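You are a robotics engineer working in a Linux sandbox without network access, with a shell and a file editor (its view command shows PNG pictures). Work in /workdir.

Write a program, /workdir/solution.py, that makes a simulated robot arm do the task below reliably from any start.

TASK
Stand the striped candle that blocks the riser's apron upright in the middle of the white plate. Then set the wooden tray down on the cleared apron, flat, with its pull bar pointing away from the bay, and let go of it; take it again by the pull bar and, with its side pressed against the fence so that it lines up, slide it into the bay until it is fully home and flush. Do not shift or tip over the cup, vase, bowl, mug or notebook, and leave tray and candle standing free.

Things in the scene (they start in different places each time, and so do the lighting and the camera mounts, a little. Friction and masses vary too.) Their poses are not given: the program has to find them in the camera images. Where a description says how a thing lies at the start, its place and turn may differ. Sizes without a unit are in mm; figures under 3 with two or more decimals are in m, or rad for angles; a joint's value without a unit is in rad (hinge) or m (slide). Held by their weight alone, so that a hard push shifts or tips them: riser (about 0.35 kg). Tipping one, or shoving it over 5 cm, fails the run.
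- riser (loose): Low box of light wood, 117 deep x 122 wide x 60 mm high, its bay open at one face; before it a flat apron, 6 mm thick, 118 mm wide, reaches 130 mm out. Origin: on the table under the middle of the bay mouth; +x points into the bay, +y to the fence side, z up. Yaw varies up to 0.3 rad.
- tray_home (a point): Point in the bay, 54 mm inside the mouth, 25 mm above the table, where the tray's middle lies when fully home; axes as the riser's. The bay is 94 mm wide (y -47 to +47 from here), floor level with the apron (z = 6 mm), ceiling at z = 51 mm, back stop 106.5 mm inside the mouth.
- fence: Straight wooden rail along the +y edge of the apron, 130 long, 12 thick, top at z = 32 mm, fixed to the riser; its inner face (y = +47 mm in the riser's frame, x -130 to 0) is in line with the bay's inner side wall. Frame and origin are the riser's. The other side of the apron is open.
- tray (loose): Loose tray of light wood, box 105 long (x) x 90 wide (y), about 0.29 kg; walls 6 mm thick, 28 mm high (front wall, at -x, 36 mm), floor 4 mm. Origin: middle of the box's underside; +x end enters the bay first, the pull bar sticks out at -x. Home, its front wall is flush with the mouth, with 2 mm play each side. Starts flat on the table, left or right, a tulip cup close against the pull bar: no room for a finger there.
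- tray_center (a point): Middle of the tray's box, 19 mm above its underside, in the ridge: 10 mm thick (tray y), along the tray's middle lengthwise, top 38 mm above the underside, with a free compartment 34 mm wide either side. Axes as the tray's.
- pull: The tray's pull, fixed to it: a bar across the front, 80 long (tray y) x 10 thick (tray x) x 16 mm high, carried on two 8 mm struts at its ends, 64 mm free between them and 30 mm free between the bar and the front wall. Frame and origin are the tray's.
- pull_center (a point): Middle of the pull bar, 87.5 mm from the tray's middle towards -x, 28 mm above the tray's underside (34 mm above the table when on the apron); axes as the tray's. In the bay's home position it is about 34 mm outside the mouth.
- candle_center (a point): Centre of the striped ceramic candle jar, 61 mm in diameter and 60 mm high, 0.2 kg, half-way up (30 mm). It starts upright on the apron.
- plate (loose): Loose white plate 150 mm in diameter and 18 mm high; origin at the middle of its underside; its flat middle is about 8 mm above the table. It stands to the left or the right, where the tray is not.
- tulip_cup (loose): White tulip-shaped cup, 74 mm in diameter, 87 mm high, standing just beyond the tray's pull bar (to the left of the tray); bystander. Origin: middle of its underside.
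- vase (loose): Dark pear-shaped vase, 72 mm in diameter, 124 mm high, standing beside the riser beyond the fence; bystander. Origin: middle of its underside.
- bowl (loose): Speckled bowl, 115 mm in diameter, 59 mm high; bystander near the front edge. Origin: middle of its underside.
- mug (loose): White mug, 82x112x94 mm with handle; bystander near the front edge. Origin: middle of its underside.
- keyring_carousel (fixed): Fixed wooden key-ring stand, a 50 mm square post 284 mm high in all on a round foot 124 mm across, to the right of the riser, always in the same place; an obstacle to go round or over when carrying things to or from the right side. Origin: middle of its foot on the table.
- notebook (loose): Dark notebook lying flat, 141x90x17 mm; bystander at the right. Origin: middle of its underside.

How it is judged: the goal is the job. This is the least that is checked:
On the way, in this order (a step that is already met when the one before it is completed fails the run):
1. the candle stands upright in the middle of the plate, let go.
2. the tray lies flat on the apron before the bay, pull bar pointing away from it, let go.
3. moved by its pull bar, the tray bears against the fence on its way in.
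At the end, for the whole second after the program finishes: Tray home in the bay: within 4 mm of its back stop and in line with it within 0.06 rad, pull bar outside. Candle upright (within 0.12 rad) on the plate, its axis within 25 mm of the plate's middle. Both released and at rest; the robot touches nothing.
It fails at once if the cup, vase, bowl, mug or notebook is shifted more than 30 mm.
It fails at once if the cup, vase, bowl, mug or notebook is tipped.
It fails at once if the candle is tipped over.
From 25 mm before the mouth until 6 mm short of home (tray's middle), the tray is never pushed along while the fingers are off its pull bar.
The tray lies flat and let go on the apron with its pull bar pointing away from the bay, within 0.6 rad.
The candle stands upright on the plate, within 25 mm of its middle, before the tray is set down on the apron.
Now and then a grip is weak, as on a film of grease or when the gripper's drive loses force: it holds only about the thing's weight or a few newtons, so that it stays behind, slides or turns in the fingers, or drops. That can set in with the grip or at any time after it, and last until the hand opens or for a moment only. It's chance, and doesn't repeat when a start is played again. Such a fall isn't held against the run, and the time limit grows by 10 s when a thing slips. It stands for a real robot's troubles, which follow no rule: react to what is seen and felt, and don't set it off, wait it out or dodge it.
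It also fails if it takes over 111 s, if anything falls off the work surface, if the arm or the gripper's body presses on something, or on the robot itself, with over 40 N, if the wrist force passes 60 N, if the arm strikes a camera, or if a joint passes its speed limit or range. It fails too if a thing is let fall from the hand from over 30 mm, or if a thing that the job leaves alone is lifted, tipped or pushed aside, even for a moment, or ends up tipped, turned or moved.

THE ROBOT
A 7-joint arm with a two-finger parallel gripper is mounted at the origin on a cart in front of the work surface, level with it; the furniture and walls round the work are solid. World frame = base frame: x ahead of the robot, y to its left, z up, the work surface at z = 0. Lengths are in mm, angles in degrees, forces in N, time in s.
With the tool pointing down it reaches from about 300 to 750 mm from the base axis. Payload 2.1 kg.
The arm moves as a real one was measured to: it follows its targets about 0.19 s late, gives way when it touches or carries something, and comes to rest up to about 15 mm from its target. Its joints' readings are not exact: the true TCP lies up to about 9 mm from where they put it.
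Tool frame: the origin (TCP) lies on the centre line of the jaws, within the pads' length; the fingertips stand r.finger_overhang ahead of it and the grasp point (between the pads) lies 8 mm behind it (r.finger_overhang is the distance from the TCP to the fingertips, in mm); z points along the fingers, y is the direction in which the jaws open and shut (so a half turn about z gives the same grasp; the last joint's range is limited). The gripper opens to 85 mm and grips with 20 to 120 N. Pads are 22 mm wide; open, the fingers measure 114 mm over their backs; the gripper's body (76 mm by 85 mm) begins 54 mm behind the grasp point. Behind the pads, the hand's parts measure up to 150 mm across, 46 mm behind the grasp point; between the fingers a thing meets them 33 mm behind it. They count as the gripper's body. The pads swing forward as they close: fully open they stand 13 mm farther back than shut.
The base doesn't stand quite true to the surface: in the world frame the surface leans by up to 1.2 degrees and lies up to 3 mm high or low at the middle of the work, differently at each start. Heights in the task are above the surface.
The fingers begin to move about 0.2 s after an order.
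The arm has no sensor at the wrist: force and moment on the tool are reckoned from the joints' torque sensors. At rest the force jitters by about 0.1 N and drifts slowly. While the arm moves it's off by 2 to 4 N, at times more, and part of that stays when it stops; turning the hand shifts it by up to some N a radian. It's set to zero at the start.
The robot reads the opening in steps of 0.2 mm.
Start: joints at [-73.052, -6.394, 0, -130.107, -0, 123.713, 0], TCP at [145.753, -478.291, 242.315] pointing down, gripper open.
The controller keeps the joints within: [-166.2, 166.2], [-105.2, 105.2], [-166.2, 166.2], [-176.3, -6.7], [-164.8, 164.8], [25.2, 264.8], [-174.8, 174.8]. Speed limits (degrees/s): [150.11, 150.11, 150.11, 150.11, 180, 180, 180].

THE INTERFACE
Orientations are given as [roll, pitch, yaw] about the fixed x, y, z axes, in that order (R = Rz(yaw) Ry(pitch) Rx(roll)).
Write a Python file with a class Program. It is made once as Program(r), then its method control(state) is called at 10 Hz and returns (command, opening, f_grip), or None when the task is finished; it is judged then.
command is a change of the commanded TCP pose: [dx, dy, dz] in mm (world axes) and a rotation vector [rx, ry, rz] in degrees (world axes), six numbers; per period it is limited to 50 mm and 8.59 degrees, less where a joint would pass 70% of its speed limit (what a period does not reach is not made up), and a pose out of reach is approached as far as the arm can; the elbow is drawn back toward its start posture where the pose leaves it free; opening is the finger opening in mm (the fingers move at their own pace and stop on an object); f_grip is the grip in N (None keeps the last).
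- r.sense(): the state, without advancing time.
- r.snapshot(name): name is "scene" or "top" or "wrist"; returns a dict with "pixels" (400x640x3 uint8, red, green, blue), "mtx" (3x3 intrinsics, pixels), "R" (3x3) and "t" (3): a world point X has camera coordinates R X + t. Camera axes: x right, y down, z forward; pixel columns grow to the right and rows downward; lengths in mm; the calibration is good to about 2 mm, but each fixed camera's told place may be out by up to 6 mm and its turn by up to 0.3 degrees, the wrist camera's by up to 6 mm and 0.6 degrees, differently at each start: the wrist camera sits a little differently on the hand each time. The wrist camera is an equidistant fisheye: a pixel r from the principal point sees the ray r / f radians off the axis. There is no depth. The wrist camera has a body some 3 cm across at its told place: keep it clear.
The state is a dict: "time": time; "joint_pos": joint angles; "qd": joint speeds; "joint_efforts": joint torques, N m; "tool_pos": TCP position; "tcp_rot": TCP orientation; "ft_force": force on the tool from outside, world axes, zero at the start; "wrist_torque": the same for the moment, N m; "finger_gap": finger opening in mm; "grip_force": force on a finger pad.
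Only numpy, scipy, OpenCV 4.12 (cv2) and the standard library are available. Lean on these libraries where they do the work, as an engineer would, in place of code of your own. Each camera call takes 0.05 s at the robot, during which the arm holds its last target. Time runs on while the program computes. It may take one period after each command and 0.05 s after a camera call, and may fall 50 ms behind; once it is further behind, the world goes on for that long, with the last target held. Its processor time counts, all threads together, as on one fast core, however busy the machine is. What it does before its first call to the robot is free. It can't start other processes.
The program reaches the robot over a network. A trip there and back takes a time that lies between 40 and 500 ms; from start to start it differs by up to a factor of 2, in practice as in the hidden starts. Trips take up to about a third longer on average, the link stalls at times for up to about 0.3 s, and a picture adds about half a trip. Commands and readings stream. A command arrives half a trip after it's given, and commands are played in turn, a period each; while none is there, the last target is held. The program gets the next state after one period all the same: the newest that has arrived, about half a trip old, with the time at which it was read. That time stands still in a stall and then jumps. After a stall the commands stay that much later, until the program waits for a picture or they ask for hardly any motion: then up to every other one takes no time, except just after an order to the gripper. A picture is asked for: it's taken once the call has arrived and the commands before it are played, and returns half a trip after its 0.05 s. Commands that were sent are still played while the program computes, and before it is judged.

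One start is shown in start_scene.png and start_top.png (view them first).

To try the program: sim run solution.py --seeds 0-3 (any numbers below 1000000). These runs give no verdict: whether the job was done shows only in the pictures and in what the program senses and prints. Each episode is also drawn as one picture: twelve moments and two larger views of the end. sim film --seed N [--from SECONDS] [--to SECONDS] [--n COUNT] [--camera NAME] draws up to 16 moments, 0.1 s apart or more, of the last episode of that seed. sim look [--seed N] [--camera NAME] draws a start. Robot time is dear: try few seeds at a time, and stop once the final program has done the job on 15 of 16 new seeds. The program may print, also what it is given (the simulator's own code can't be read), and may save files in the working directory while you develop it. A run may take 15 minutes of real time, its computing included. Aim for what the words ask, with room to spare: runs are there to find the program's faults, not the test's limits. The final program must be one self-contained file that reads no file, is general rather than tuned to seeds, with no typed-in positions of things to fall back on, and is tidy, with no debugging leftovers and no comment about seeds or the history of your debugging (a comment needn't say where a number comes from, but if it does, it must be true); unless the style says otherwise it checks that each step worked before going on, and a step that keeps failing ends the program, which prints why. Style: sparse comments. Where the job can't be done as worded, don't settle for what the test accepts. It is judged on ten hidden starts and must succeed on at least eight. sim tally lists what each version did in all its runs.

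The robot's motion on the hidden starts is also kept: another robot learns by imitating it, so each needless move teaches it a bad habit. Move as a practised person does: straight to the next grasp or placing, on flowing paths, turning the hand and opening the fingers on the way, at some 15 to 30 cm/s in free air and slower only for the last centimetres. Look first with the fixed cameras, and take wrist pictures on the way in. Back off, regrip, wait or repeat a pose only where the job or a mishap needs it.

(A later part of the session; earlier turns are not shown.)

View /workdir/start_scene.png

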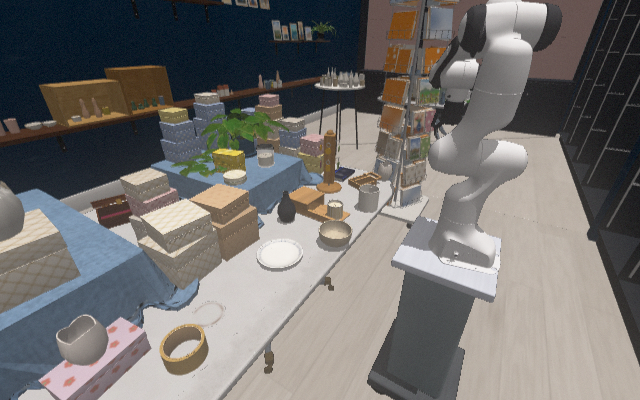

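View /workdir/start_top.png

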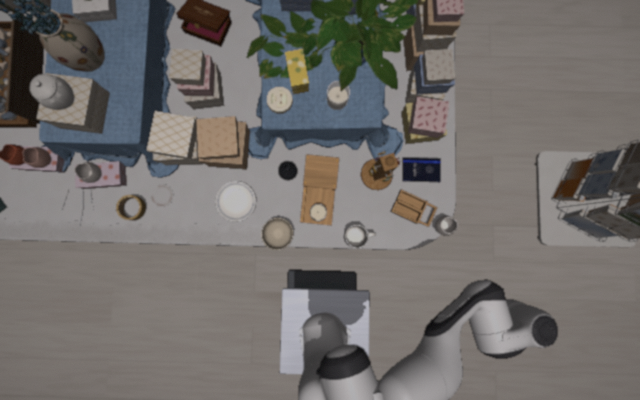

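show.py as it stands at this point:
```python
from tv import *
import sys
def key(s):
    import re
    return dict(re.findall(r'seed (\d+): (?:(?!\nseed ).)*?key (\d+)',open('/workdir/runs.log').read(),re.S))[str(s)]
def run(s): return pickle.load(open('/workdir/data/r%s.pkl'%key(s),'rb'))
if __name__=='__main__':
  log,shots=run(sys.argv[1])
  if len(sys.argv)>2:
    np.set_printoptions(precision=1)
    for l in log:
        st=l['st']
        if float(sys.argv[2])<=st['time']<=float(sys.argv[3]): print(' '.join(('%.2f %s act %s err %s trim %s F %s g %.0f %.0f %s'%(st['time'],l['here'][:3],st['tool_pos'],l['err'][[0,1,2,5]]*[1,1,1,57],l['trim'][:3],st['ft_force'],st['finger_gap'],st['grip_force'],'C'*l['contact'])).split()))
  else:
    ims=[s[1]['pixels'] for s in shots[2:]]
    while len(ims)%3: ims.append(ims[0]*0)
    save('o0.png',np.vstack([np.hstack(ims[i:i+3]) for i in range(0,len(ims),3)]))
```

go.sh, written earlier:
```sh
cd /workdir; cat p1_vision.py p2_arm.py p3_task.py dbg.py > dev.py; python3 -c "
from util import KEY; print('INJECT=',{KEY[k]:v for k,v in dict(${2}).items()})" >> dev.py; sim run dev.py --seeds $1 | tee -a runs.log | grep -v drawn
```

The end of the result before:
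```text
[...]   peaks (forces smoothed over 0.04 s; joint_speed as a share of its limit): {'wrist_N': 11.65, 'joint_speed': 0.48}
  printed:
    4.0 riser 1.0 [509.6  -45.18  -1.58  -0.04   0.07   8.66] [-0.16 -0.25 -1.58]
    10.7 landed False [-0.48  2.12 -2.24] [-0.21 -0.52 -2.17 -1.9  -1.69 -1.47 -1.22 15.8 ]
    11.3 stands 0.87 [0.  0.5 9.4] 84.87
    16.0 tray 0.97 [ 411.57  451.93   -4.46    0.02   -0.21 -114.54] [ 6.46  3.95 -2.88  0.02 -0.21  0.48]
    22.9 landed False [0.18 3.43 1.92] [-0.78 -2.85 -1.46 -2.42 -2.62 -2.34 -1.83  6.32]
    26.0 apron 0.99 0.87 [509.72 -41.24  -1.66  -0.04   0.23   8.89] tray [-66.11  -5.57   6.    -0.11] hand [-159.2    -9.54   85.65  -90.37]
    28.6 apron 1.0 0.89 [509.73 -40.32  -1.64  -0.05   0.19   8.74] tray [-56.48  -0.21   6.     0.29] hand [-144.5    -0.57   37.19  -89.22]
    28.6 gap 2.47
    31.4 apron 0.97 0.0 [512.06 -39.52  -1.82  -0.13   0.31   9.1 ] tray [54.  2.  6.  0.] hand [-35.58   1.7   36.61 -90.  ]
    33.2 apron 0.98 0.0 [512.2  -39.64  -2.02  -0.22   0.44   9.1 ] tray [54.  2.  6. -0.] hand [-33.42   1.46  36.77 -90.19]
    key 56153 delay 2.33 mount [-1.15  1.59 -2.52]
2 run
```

```bash
cd /workdir && md5sum solution.py && sim run solution.py --seeds 200-203 | tee final.log
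```

```text
d4a80e37f89d09518472b6787147750d  solution.py
seed 200: ran (34.66 s, 0.47 s of it while the program computed)
  peaks (forces smoothed over 0.04 s; joint_speed as a share of its limit): {'wrist_N': 9.6, 'joint_speed': 0.43}
seed 201: ran (37.29 s, 0.47 s of it while the program computed)
  peaks (forces smoothed over 0.04 s; joint_speed as a share of its limit): {'wrist_N': 9.64, 'joint_speed': 0.41}
seed 202: ran (33.29 s, 0.57 s of it while the program computed)
  peaks (forces smoothed over 0.04 s; joint_speed as a share of its limit): {'wrist_N': 9.4, 'joint_speed': 0.42}
seed 203: ran (36.44 s, 0.59 s of it while the program computed)
  peaks (forces smoothed over 0.04 s; joint_speed as a share of its limit): {'wrist_N': 8.26, 'joint_speed': 0.43}
seed 200 drawn, picture: /workdir/pics/film_62_200.png
seed 201 drawn, picture: /workdir/pics/film_62_201.png
seed 202 drawn, picture: /workdir/pics/film_62_202.png
seed 203 drawn, picture: /workdir/pics/film_62_203.png
4 run
```

View /workdir/pics/film_62_201.png

```bash
cd /workdir && cat > ends.py <<'E'
import sys,re,subprocess,cv2,numpy as np
T=dict(re.findall(r'seed (\d+): \w+ \(([\d.]+) s',open('final.log').read()))
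rows=[]
def film(s,t,cam):
    f=subprocess.run(['sim','film','--seed',s,'--from','%.1f'%t,'--to','%.1f'%(t+.1),'--n','1','--camera',cam],capture_output=True,text=True).stdout.split()[-1]
    return cv2.imread(f)
for s in sys.argv[1:]:
    t=float(T[s]); ims=[film(s,t-4.6,'wrist'),film(s,t-.3,'wrist'),film(s,t-.3,'top')]
    print([i.shape for i in ims])
    h,w=ims[0].shape[:2]
    c=[ims[0][h//5:4*h//5,w//3:],ims[1][h//5:4*h//5,w//5:13*w//15],ims[2][int(.33*h):int(.68*h),int(.15*w):int(.8*w)]]
    r=np.hstack([cv2.resize(i,(int(i.shape[1]*330/i.shape[0]),330),interpolation=cv2.INTER_CUBIC) for i in c]); cv2.putText(r,s,(5,25),0,.9,(0,0,255),2); rows.append(r)
cv2.imwrite('o1.png',np.vstack(rows))
E
python3 ends.py 200 201 202 203
```

View /workdir/o1.png

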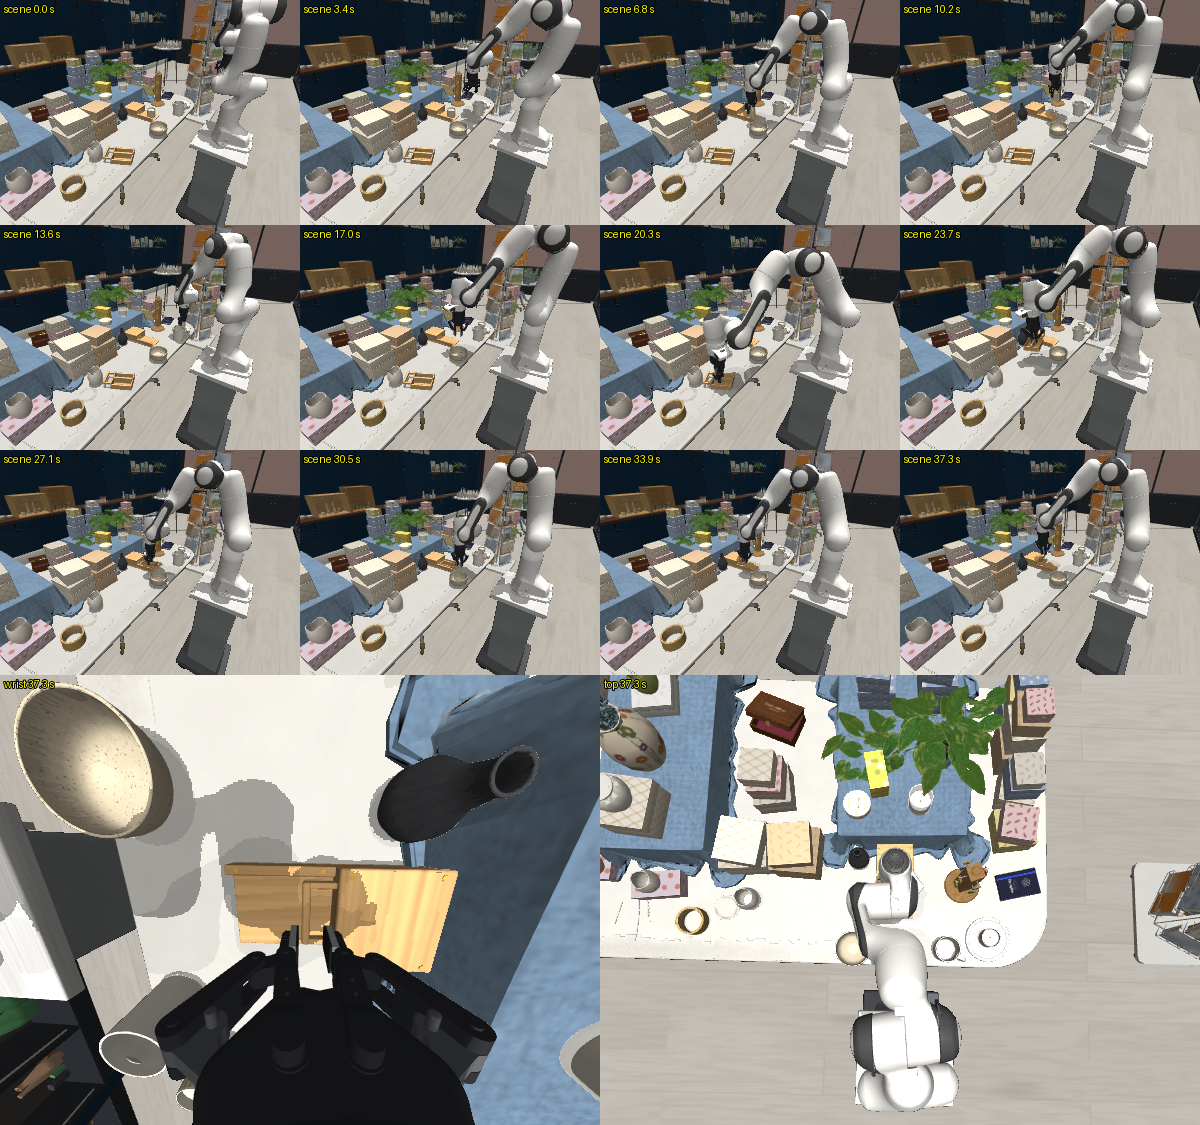

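```text
[(450, 1200, 3), (450, 1200, 3), (450, 1200, 3)]
[(450, 1200, 3), (450, 1200, 3), (450, 1200, 3)]
[(450, 1200, 3), (450, 1200, 3), (450, 1200, 3)]
[(450, 1200, 3), (450, 1200, 3), (450, 1200, 3)]
```

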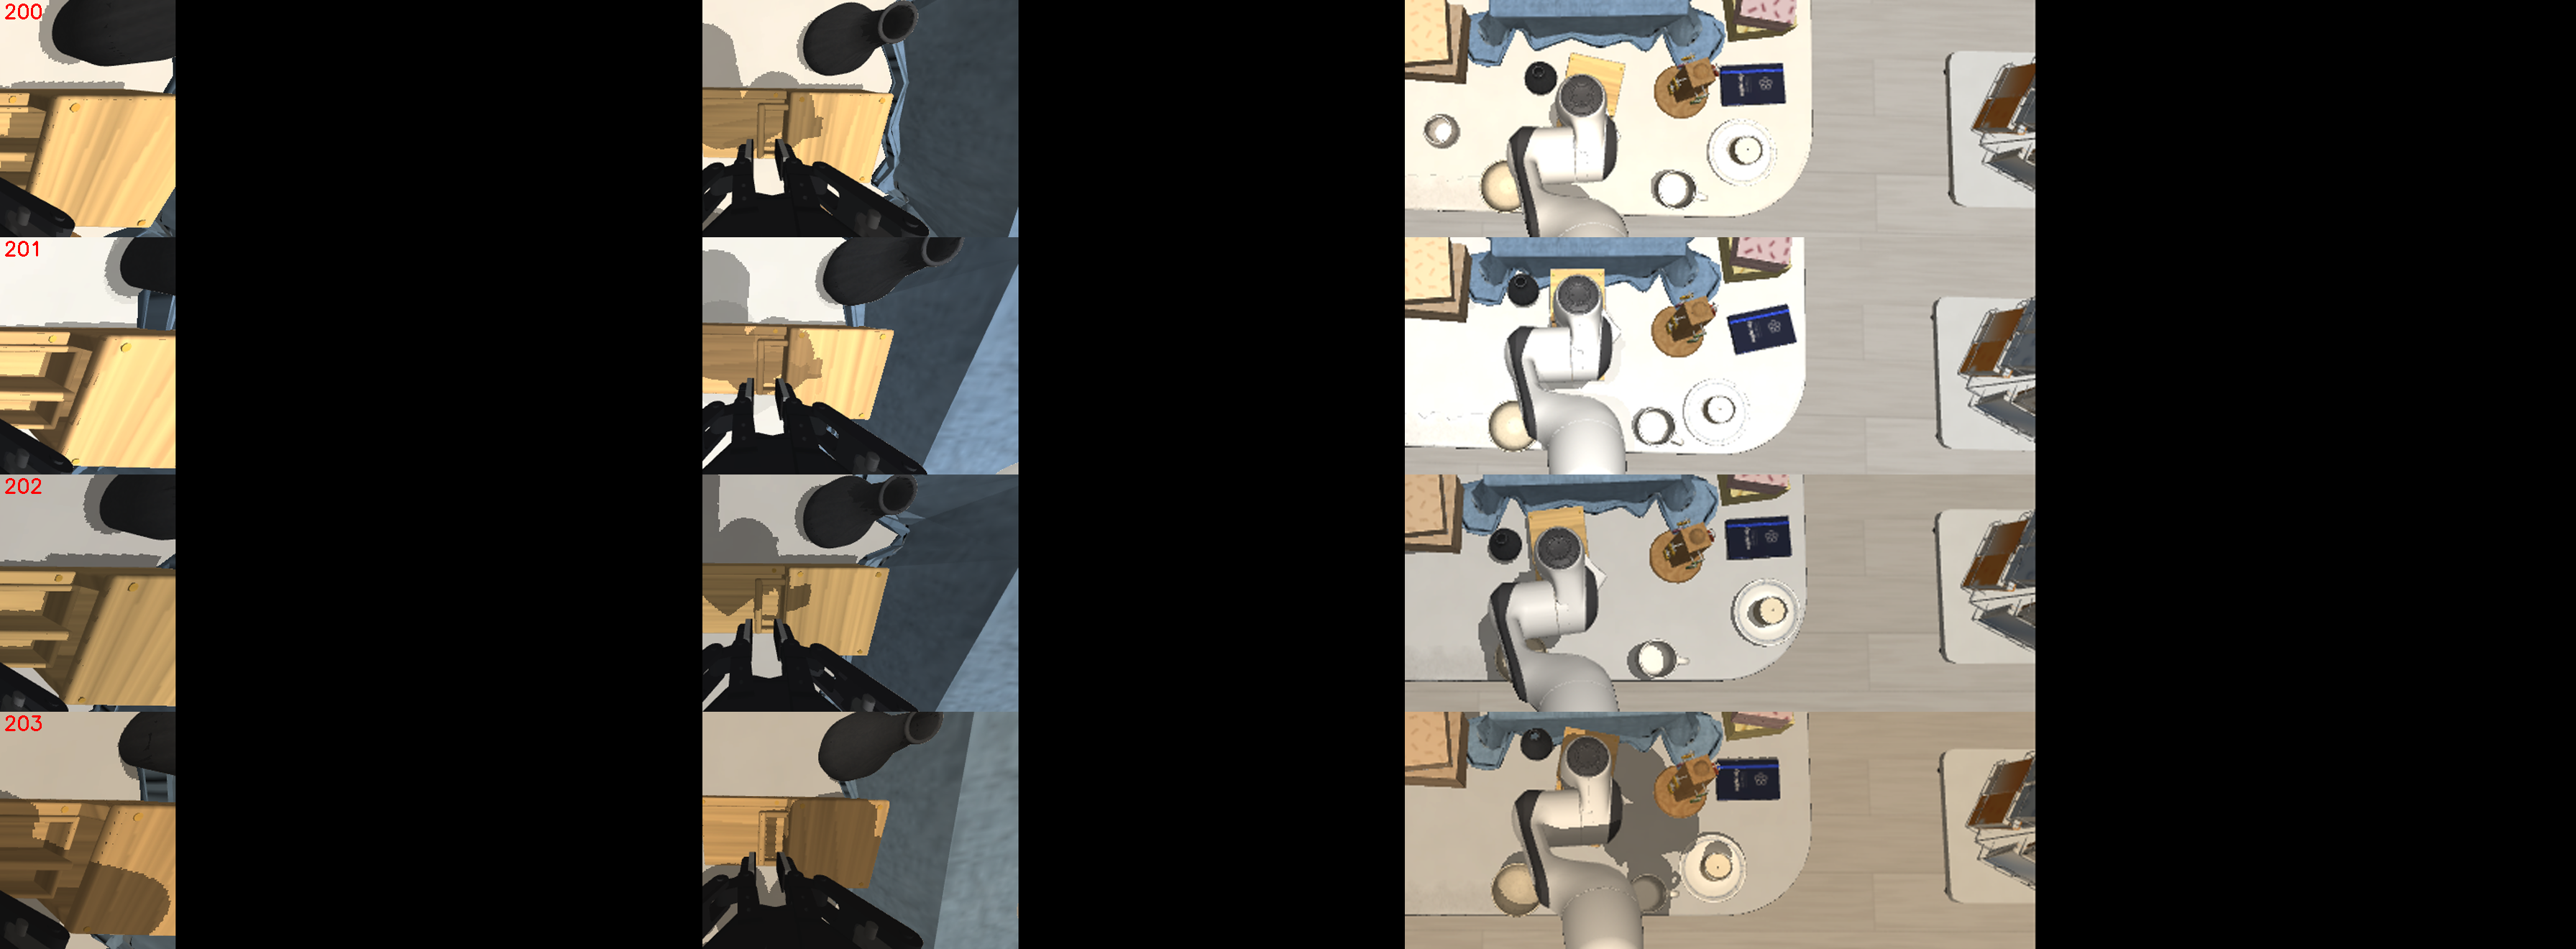

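```bash
cd /workdir && sed -i 's/return cv2.imread(f)/return cv2.imread(f)[:,:600]/; /print(\[i.shape/d' ends.py && sed -i 's/c=\[ims\[0\].*/c=[ims[0][110:310,250:550],ims[1][165:290,215:470],ims[2][150:305,70:470]]/; s/330/270/g' ends.py && sim run solution.py --seeds 204-209 | tee -a final.log | grep -v drawn; python3 ends.py 204 205 206 207 208 209; sim tally | tail -2
```

View /workdir/o1.png

```text
seed 204: ran (33.55 s, 0.21 s of it while the program computed)
  peaks (forces smoothed over 0.04 s; joint_speed as a share of its limit): {'wrist_N': 9.15, 'joint_speed': 0.41}
seed 205: ran (33.72 s, 0.43 s of it while the program computed)
  peaks (forces smoothed over 0.04 s; joint_speed as a share of its limit): {'wrist_N': 9.64, 'joint_speed': 0.41}
seed 206: ran (33.98 s, 0.46 s of it while the program computed)
  peaks (forces smoothed over 0.04 s; joint_speed as a share of its limit): {'wrist_N': 9.59, 'joint_speed': 0.4}
seed 207: ran (31.97 s, 0.43 s of it while the program computed)
  peaks (forces smoothed over 0.04 s; joint_speed as a share of its limit): {'wrist_N': 10.35, 'joint_speed': 0.4}
seed 208: ran (36.28 s, 0.38 s of it while the program computed)
  peaks (forces smoothed over 0.04 s; joint_speed as a share of its limit): {'wrist_N': 8.91, 'joint_speed': 0.4}
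seed 209: ran (36.72 s, 0.24 s of it while the program computed)
  peaks (forces smoothed over 0.04 s; joint_speed as a share of its limit): {'wrist_N': 21.06, 'joint_speed': 0.38}
6 run
version 14, dev.py: 2 runs, on seeds 3,107; peak wrist force 12 N, highest fall 0 mm, largest shift of a thing to be left alone 0 mm
version 15, solution.py as it stands: 10 runs, on seeds 200-209; peak wrist force 21 N, highest fall 0 mm, largest shift of a thing to be left alone 0 mm
```

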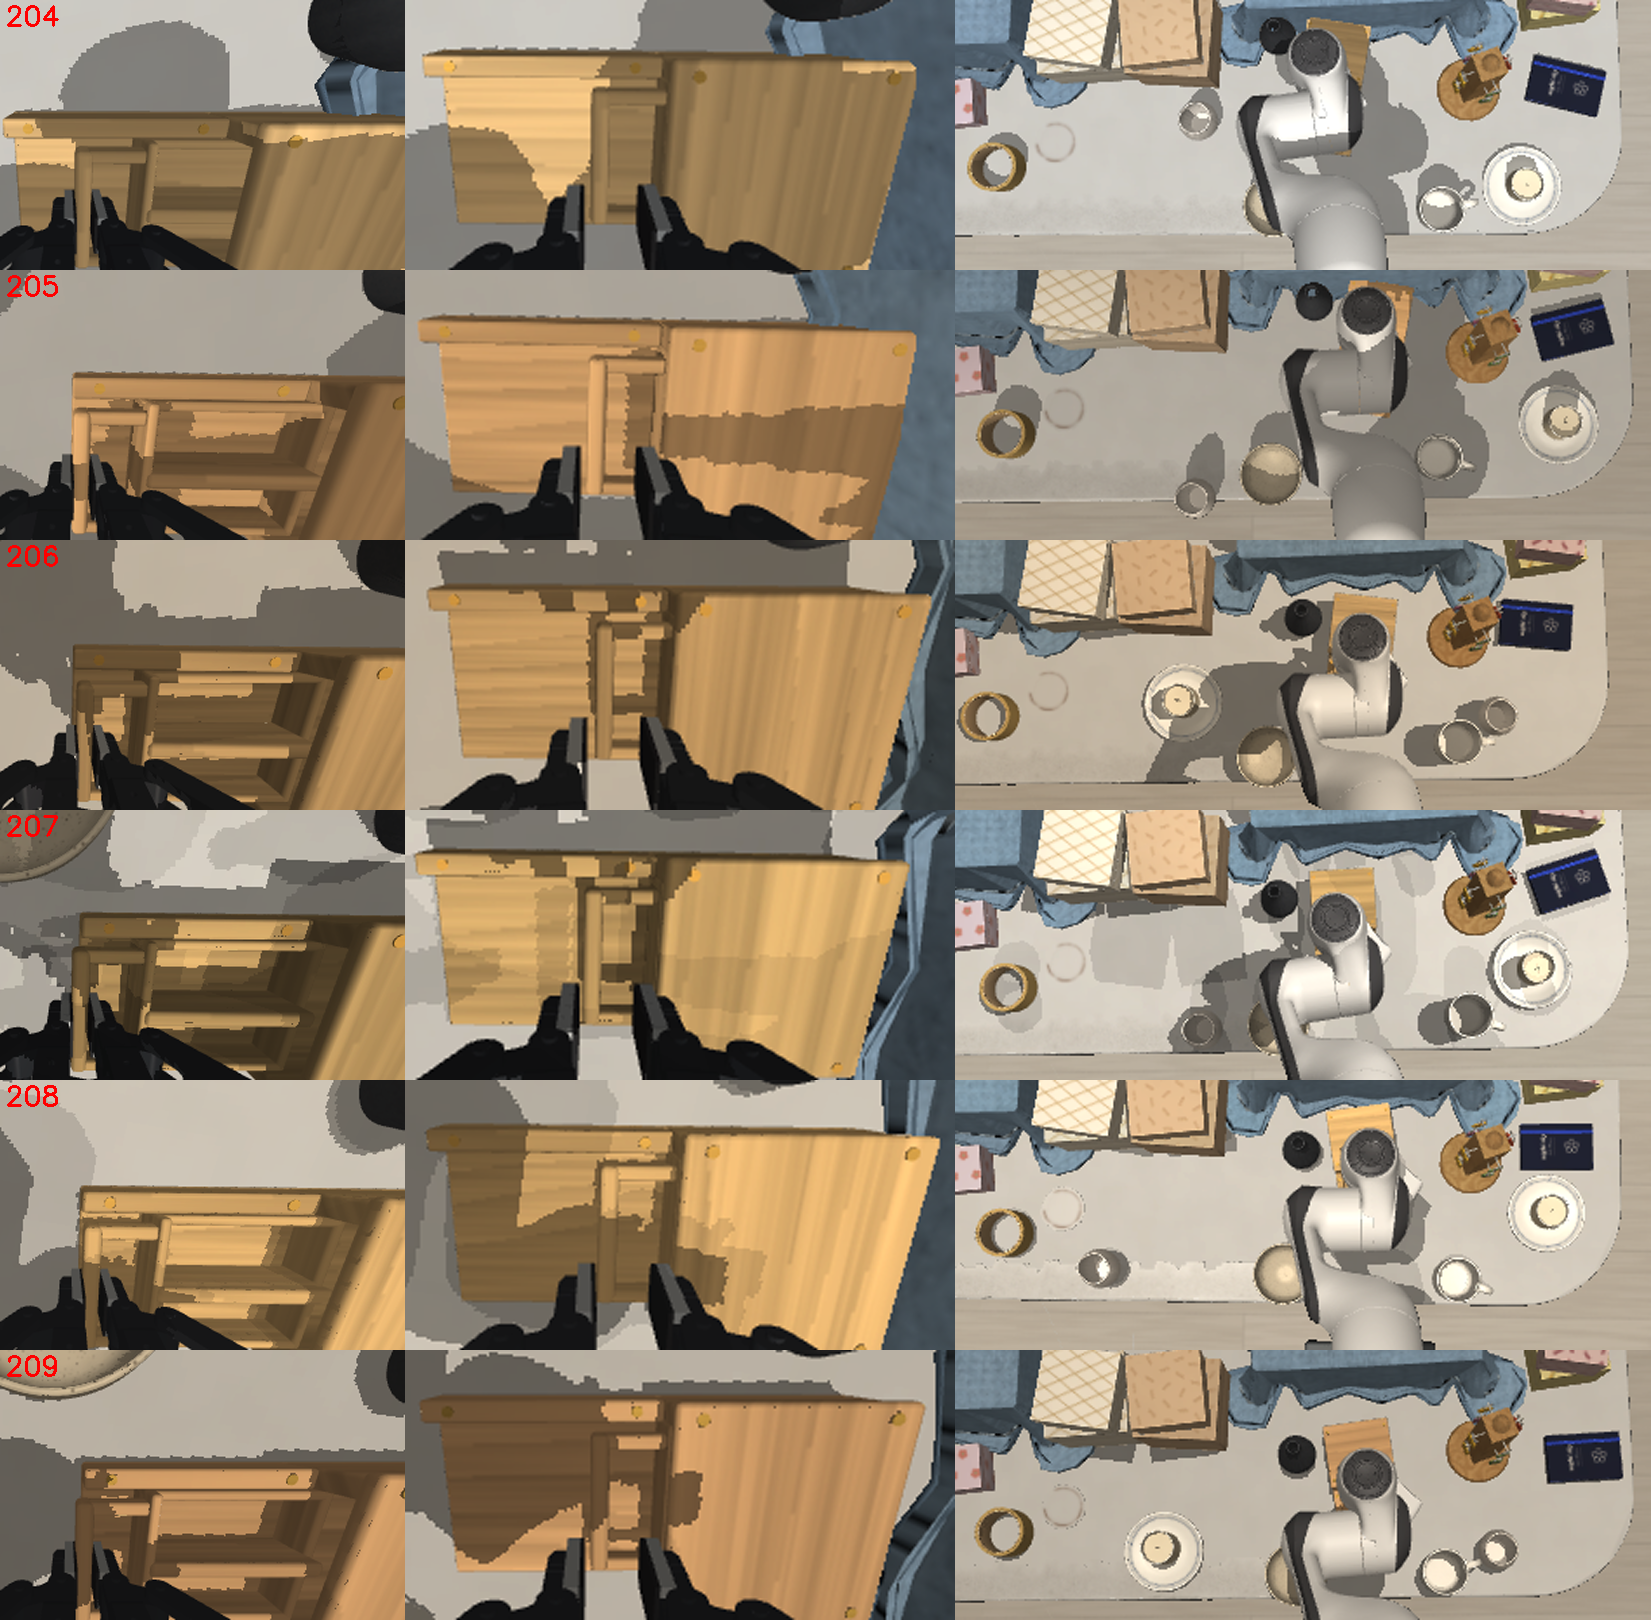

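```bash
cd /workdir && sim film --seed 209 --from 19 --to 26.5 --n 16 --camera wrist; bash go.sh 209 "{}"; python3 -c "
from show import *
log,shots=run(209)
F=np.array([np.linalg.norm(l['st']['ft_force']) for l in log]); 
for i in sorted(np.argsort(-F)[:8]): print(log[i]['st']['time'],F[i],log[i]['st']['ft_force'],log[i]['here'],log[i]['st']['tool_pos'],log[i]['st']['finger_gap'])
"
```

```text
picture: /workdir/pics/part_34_209.png
seed 209: ran (34.08 s, 0.36 s of it while the program computed)
  peaks (forces smoothed over 0.04 s; joint_speed as a share of its limit): {'wrist_N': 10.08, 'joint_speed': 0.38}
  printed:
    4.3 riser 1.0 [515.68  31.05  -0.39  -0.09   0.21   8.13] [ 5.09  0.56 -0.39]
    4.3 candle 0.87 [1.4 1.4 0. ]
    5.6 take [ 0.63 -0.08  1.09] -0.57
    6.4 closed 59.41 54.03 [-0.61  1.28 -1.  ]
    6.4 carry [448.71 218.85 119.61   0.14] [429.7  215.04  70.11   0.14]
    10.0 plate 0.99 [14.6  2.   2.6]
    11.2 landed False [-0.6  -1.16 -2.38] [-0.37 -2.24 -2.36 -1.87 -1.27 -0.32 -1.29  2.69]
    11.9 plate 1.0 [-0.7  0.   1.4]
    11.9 stands 0.76 [0.7 0.  6.6] 84.87
    16.3 tray 1.0 [ 420.86 -351.78    2.44   -0.15   -0.59  -72.51] [-5.58 -0.99  2.84 -0.15 -0.59  0.13]
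    17.6 take [2.5  0.04 1.49] 0.83
    18.3 closed 8.69 69.1 [ 0.12 -1.63 -0.17]
    18.3 carry [ 426.12 -167.79  137.61   -0.58] [ 426.35 -163.25   22.12   -0.56]
    22.1 landed False [-1.06 -1.52  1.3 ] [-1.96 -3.04 -3.77 -3.66 -3.21 -2.2  -2.36  2.98]
    25.3 apron 0.99 0.98 [515.68  33.06  -0.35  -0.08   0.15   7.98] tray [-70.   -10.02   5.97   0.22] hand [-159.25   -6.49   85.85  -90.08]
    26.3 take [ 1.99 -1.92  0.47] 1.01
    27.0 closed 9.31 33.09 [ 0.87  1.05 -0.18]
    28.5 apron 1.0 0.96 [515.82  35.45  -0.31  -0.1    0.08   7.85] tray [-56.59   0.76   5.98   0.33] hand [-144.2    -1.04   37.11  -89.53]
    28.5 gap 1.54
    30.9 apron 0.98 0.0 [516.26  35.36  -0.5   -0.21   0.18   7.95] tray [54.  2.  6. -0.] hand [-33.54   0.16  35.75 -89.82]
    key 55602 delay 3.11 mount [-0.04 -1.31  2.28]
1 run
6.7083 5.4007539602167745 [-3.02 -1.88  4.06] [474.3   15.1   70.52   0.14] [475.    13.73  46.43] 59.409
11.45 5.495011070265394 [-2.04 -2.46  4.47] [399.69 417.05  47.83   0.14] [400.36 416.96  47.78] 59.409
11.5583 6.583554790667477 [-1.79 -2.99  5.59] [399.69 417.05  48.49   0.14] [400.76 417.31  47.74] 59.409
18.3167 7.718852622511269 [-3.52  1.04  6.79] [ 417.24 -340.08   27.     -1.27] [ 417.12 -338.45   26.49] 8.694
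22.2333 8.638308608479015 [-3.65 -1.39  7.7 ] [435.46  13.58  31.22   0.14] [435.03  11.96  31.08] 8.694
22.3333 9.736241127415326 [-4.07 -1.75  8.67] [435.46  13.58  31.22   0.14] [435.05  11.96  31.04] 8.694
22.4333 10.830346264950244 [-4.35 -1.95  9.73] [435.46  13.58  31.86   0.14] [435.08  11.97  31.01] 8.694
22.5333 11.527213931592085 [-4.54 -1.87 10.43] [435.46  13.58  35.03   0.14] [435.09  11.96  30.99] 8.694
```

View /workdir/pics/part_34_209.png

View /workdir/pics/film_62_209.png

```bash
cd /workdir && ls -t pics | head -5; ls pics/*209*
```

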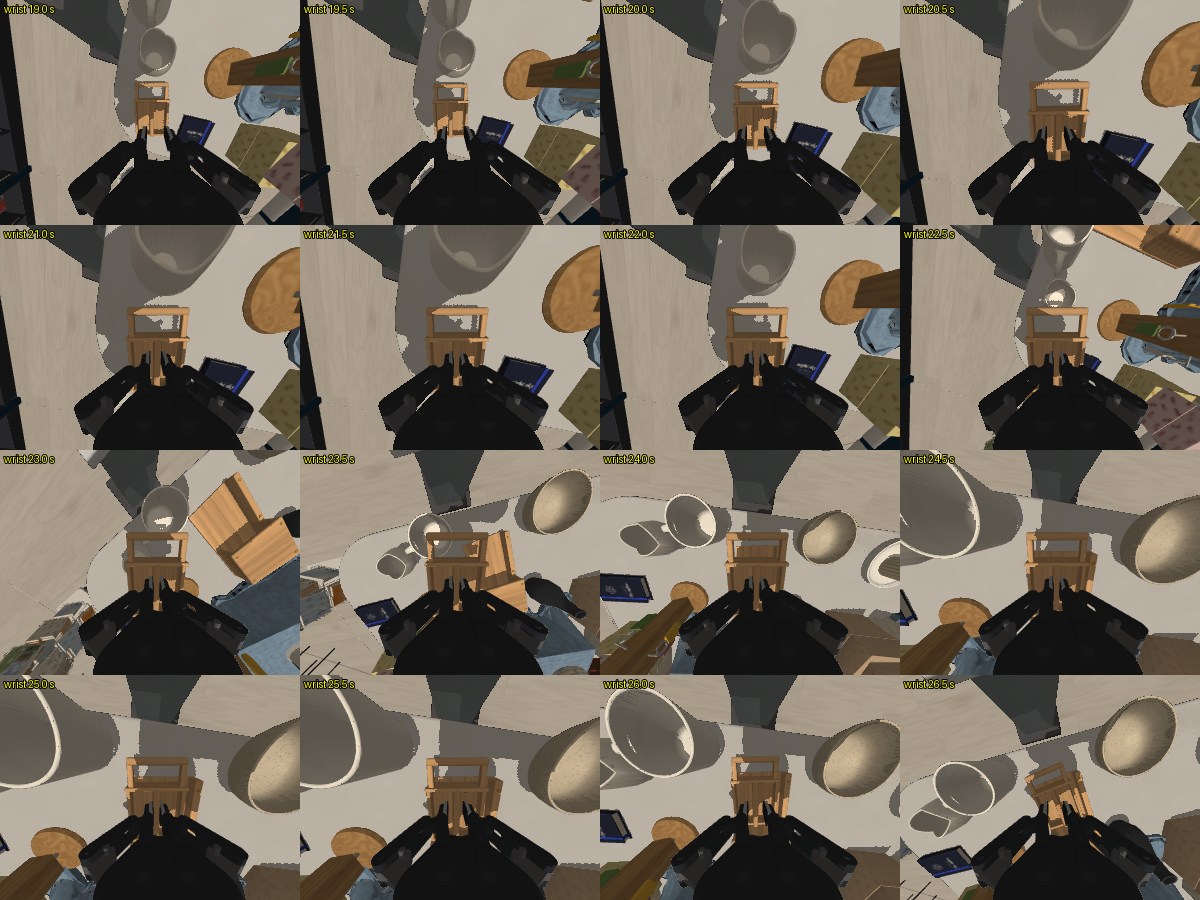

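```text
The path /workdir/pics/film_62_209.png does not exist. Please provide a valid path.
```

```text
film_69_209.png
part_34_209.png
part_33_209.png
part_32_209.png
part_31_209.png
pics/film_68_209.png
pics/film_69_209.png
pics/part_31_209.png
pics/part_32_209.png
pics/part_33_209.png
pics/part_34_209.png
```

View /workdir/pics/film_68_209.png

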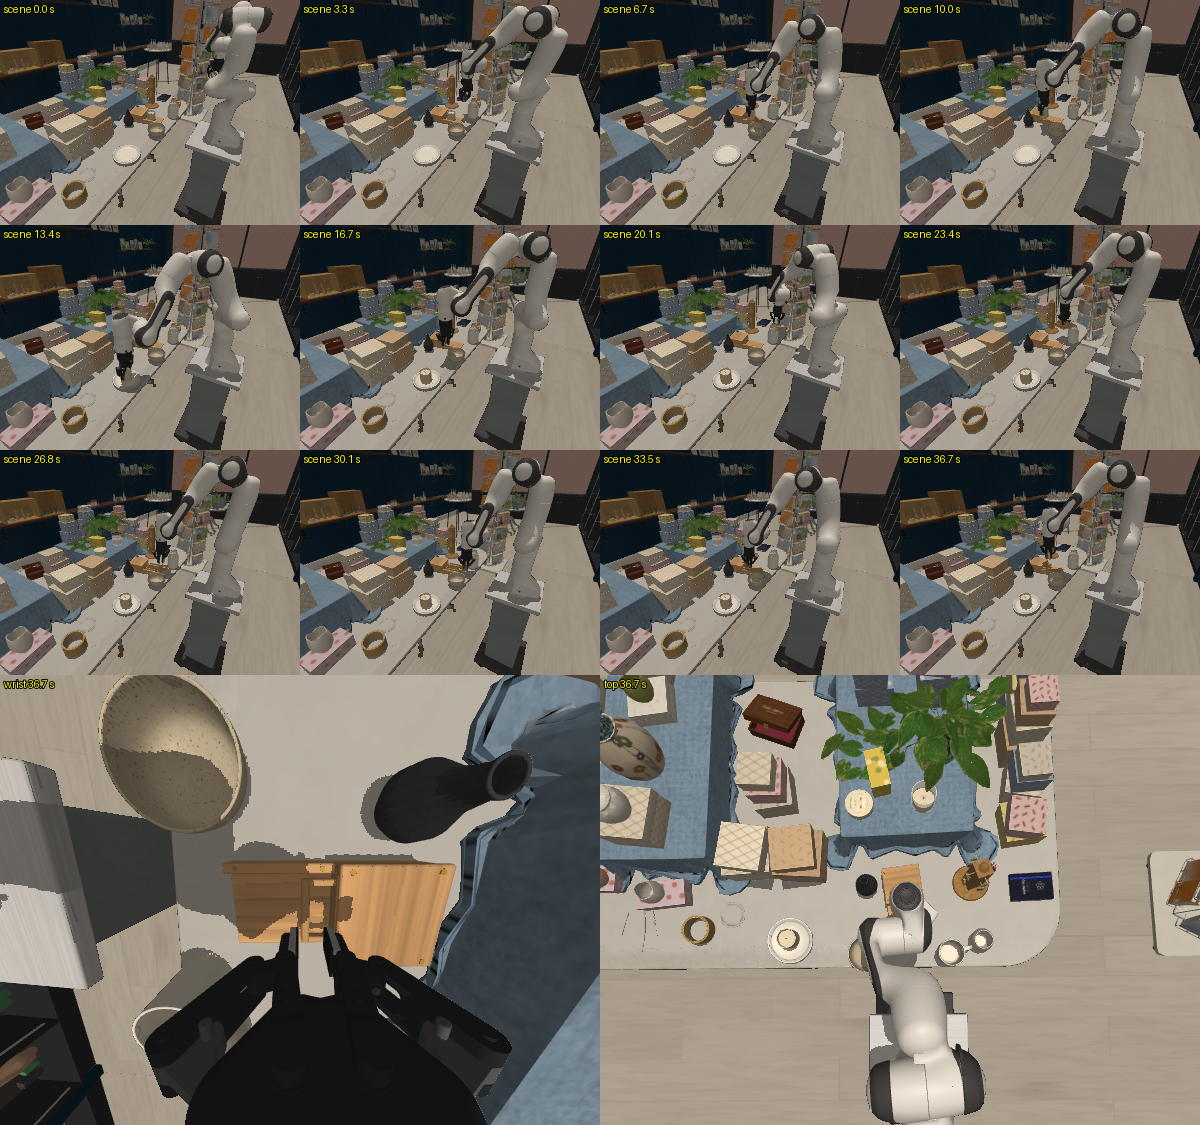

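```bash
cd /workdir && md5sum solution.py; sim run solution.py --seeds 210-215 | tee -a final.log | grep -v drawn; python3 ends.py 210 211 212 213 214 215; sim tally | tail -3
```

View /workdir/o1.png

```text
d4a80e37f89d09518472b6787147750d  solution.py
seed 210: ran (34.95 s, 0.39 s of it while the program computed)
  peaks (forces smoothed over 0.04 s; joint_speed as a share of its limit): {'wrist_N': 10.17, 'joint_speed': 0.41}
seed 211: ran (32.37 s, 0.4 s of it while the program computed)
  peaks (forces smoothed over 0.04 s; joint_speed as a share of its limit): {'wrist_N': 9.44, 'joint_speed': 0.39}
seed 212: ran (34.43 s, 0.44 s of it while the program computed)
  peaks (forces smoothed over 0.04 s; joint_speed as a share of its limit): {'wrist_N': 10.03, 'joint_speed': 0.4}
seed 213: ran (37.99 s, 0.38 s of it while the program computed)
  peaks (forces smoothed over 0.04 s; joint_speed as a share of its limit): {'wrist_N': 12.29, 'joint_speed': 0.46}
seed 214: ran (34.02 s, 0.32 s of it while the program computed)
  peaks (forces smoothed over 0.04 s; joint_speed as a share of its limit): {'wrist_N': 9.95, 'joint_speed': 0.44}
seed 215: ran (32.47 s, 0.29 s of it while the program computed)
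  peaks (forces smoothed over 0.04 s; joint_speed as a share of its limit): {'wrist_N': 9.75, 'joint_speed': 0.38}
6 run
version 13, dev.py: 1 runs, on seeds 3; peak wrist force 11 N, highest fall 0 mm, largest shift of a thing to be left alone 0 mm
version 14, dev.py: 3 runs, on seeds 3,107,209; peak wrist force 12 N, highest fall 0 mm, largest shift of a thing to be left alone 0 mm
version 15, solution.py as it stands: 16 runs, on seeds 200-215; peak wrist force 21 N, highest fall 0 mm, largest shift of a thing to be left alone 0 mm
```

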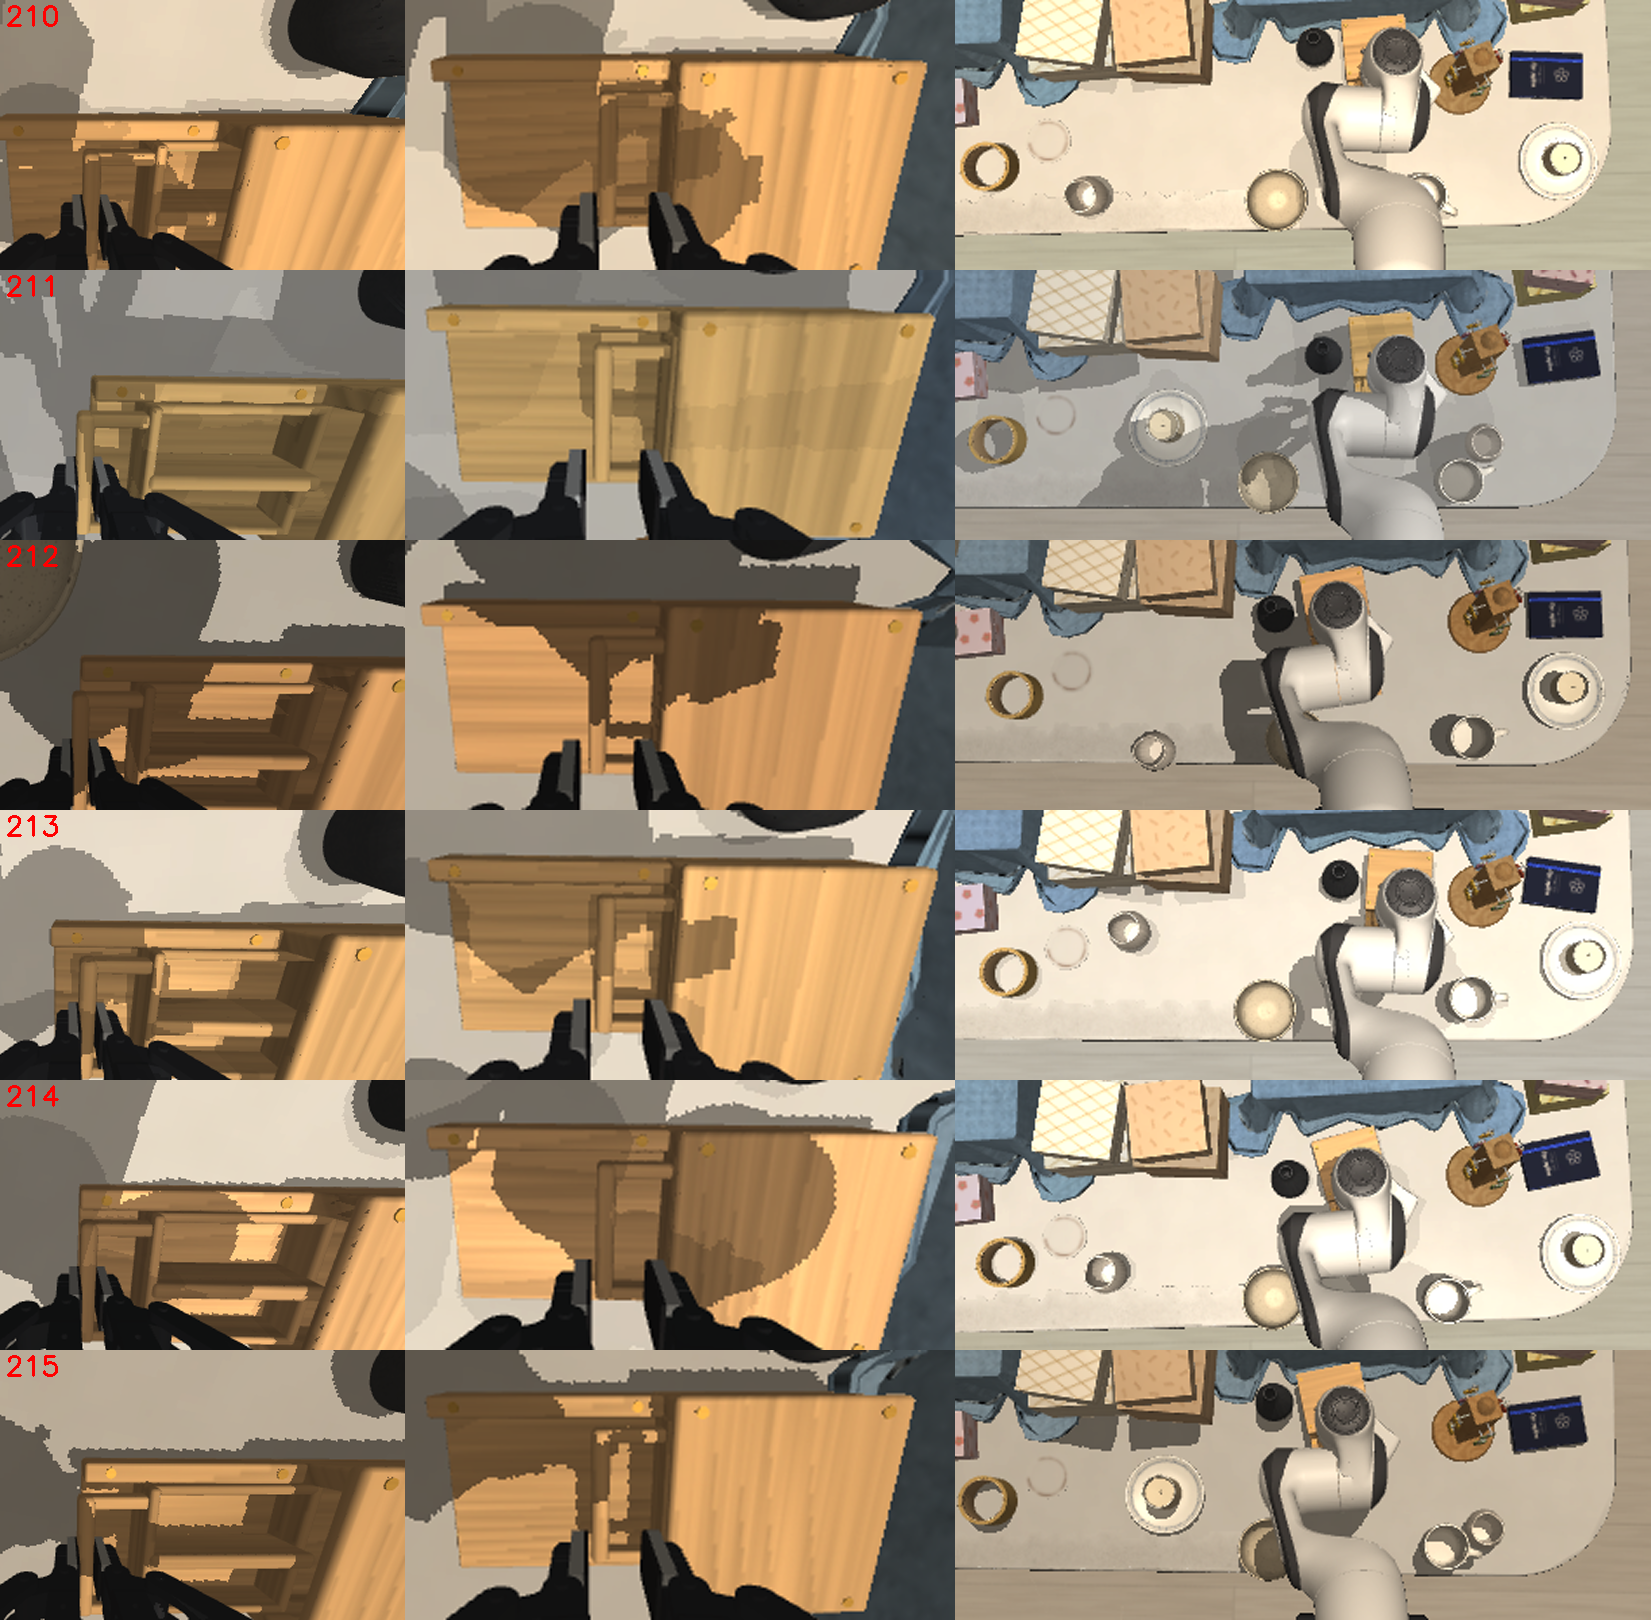

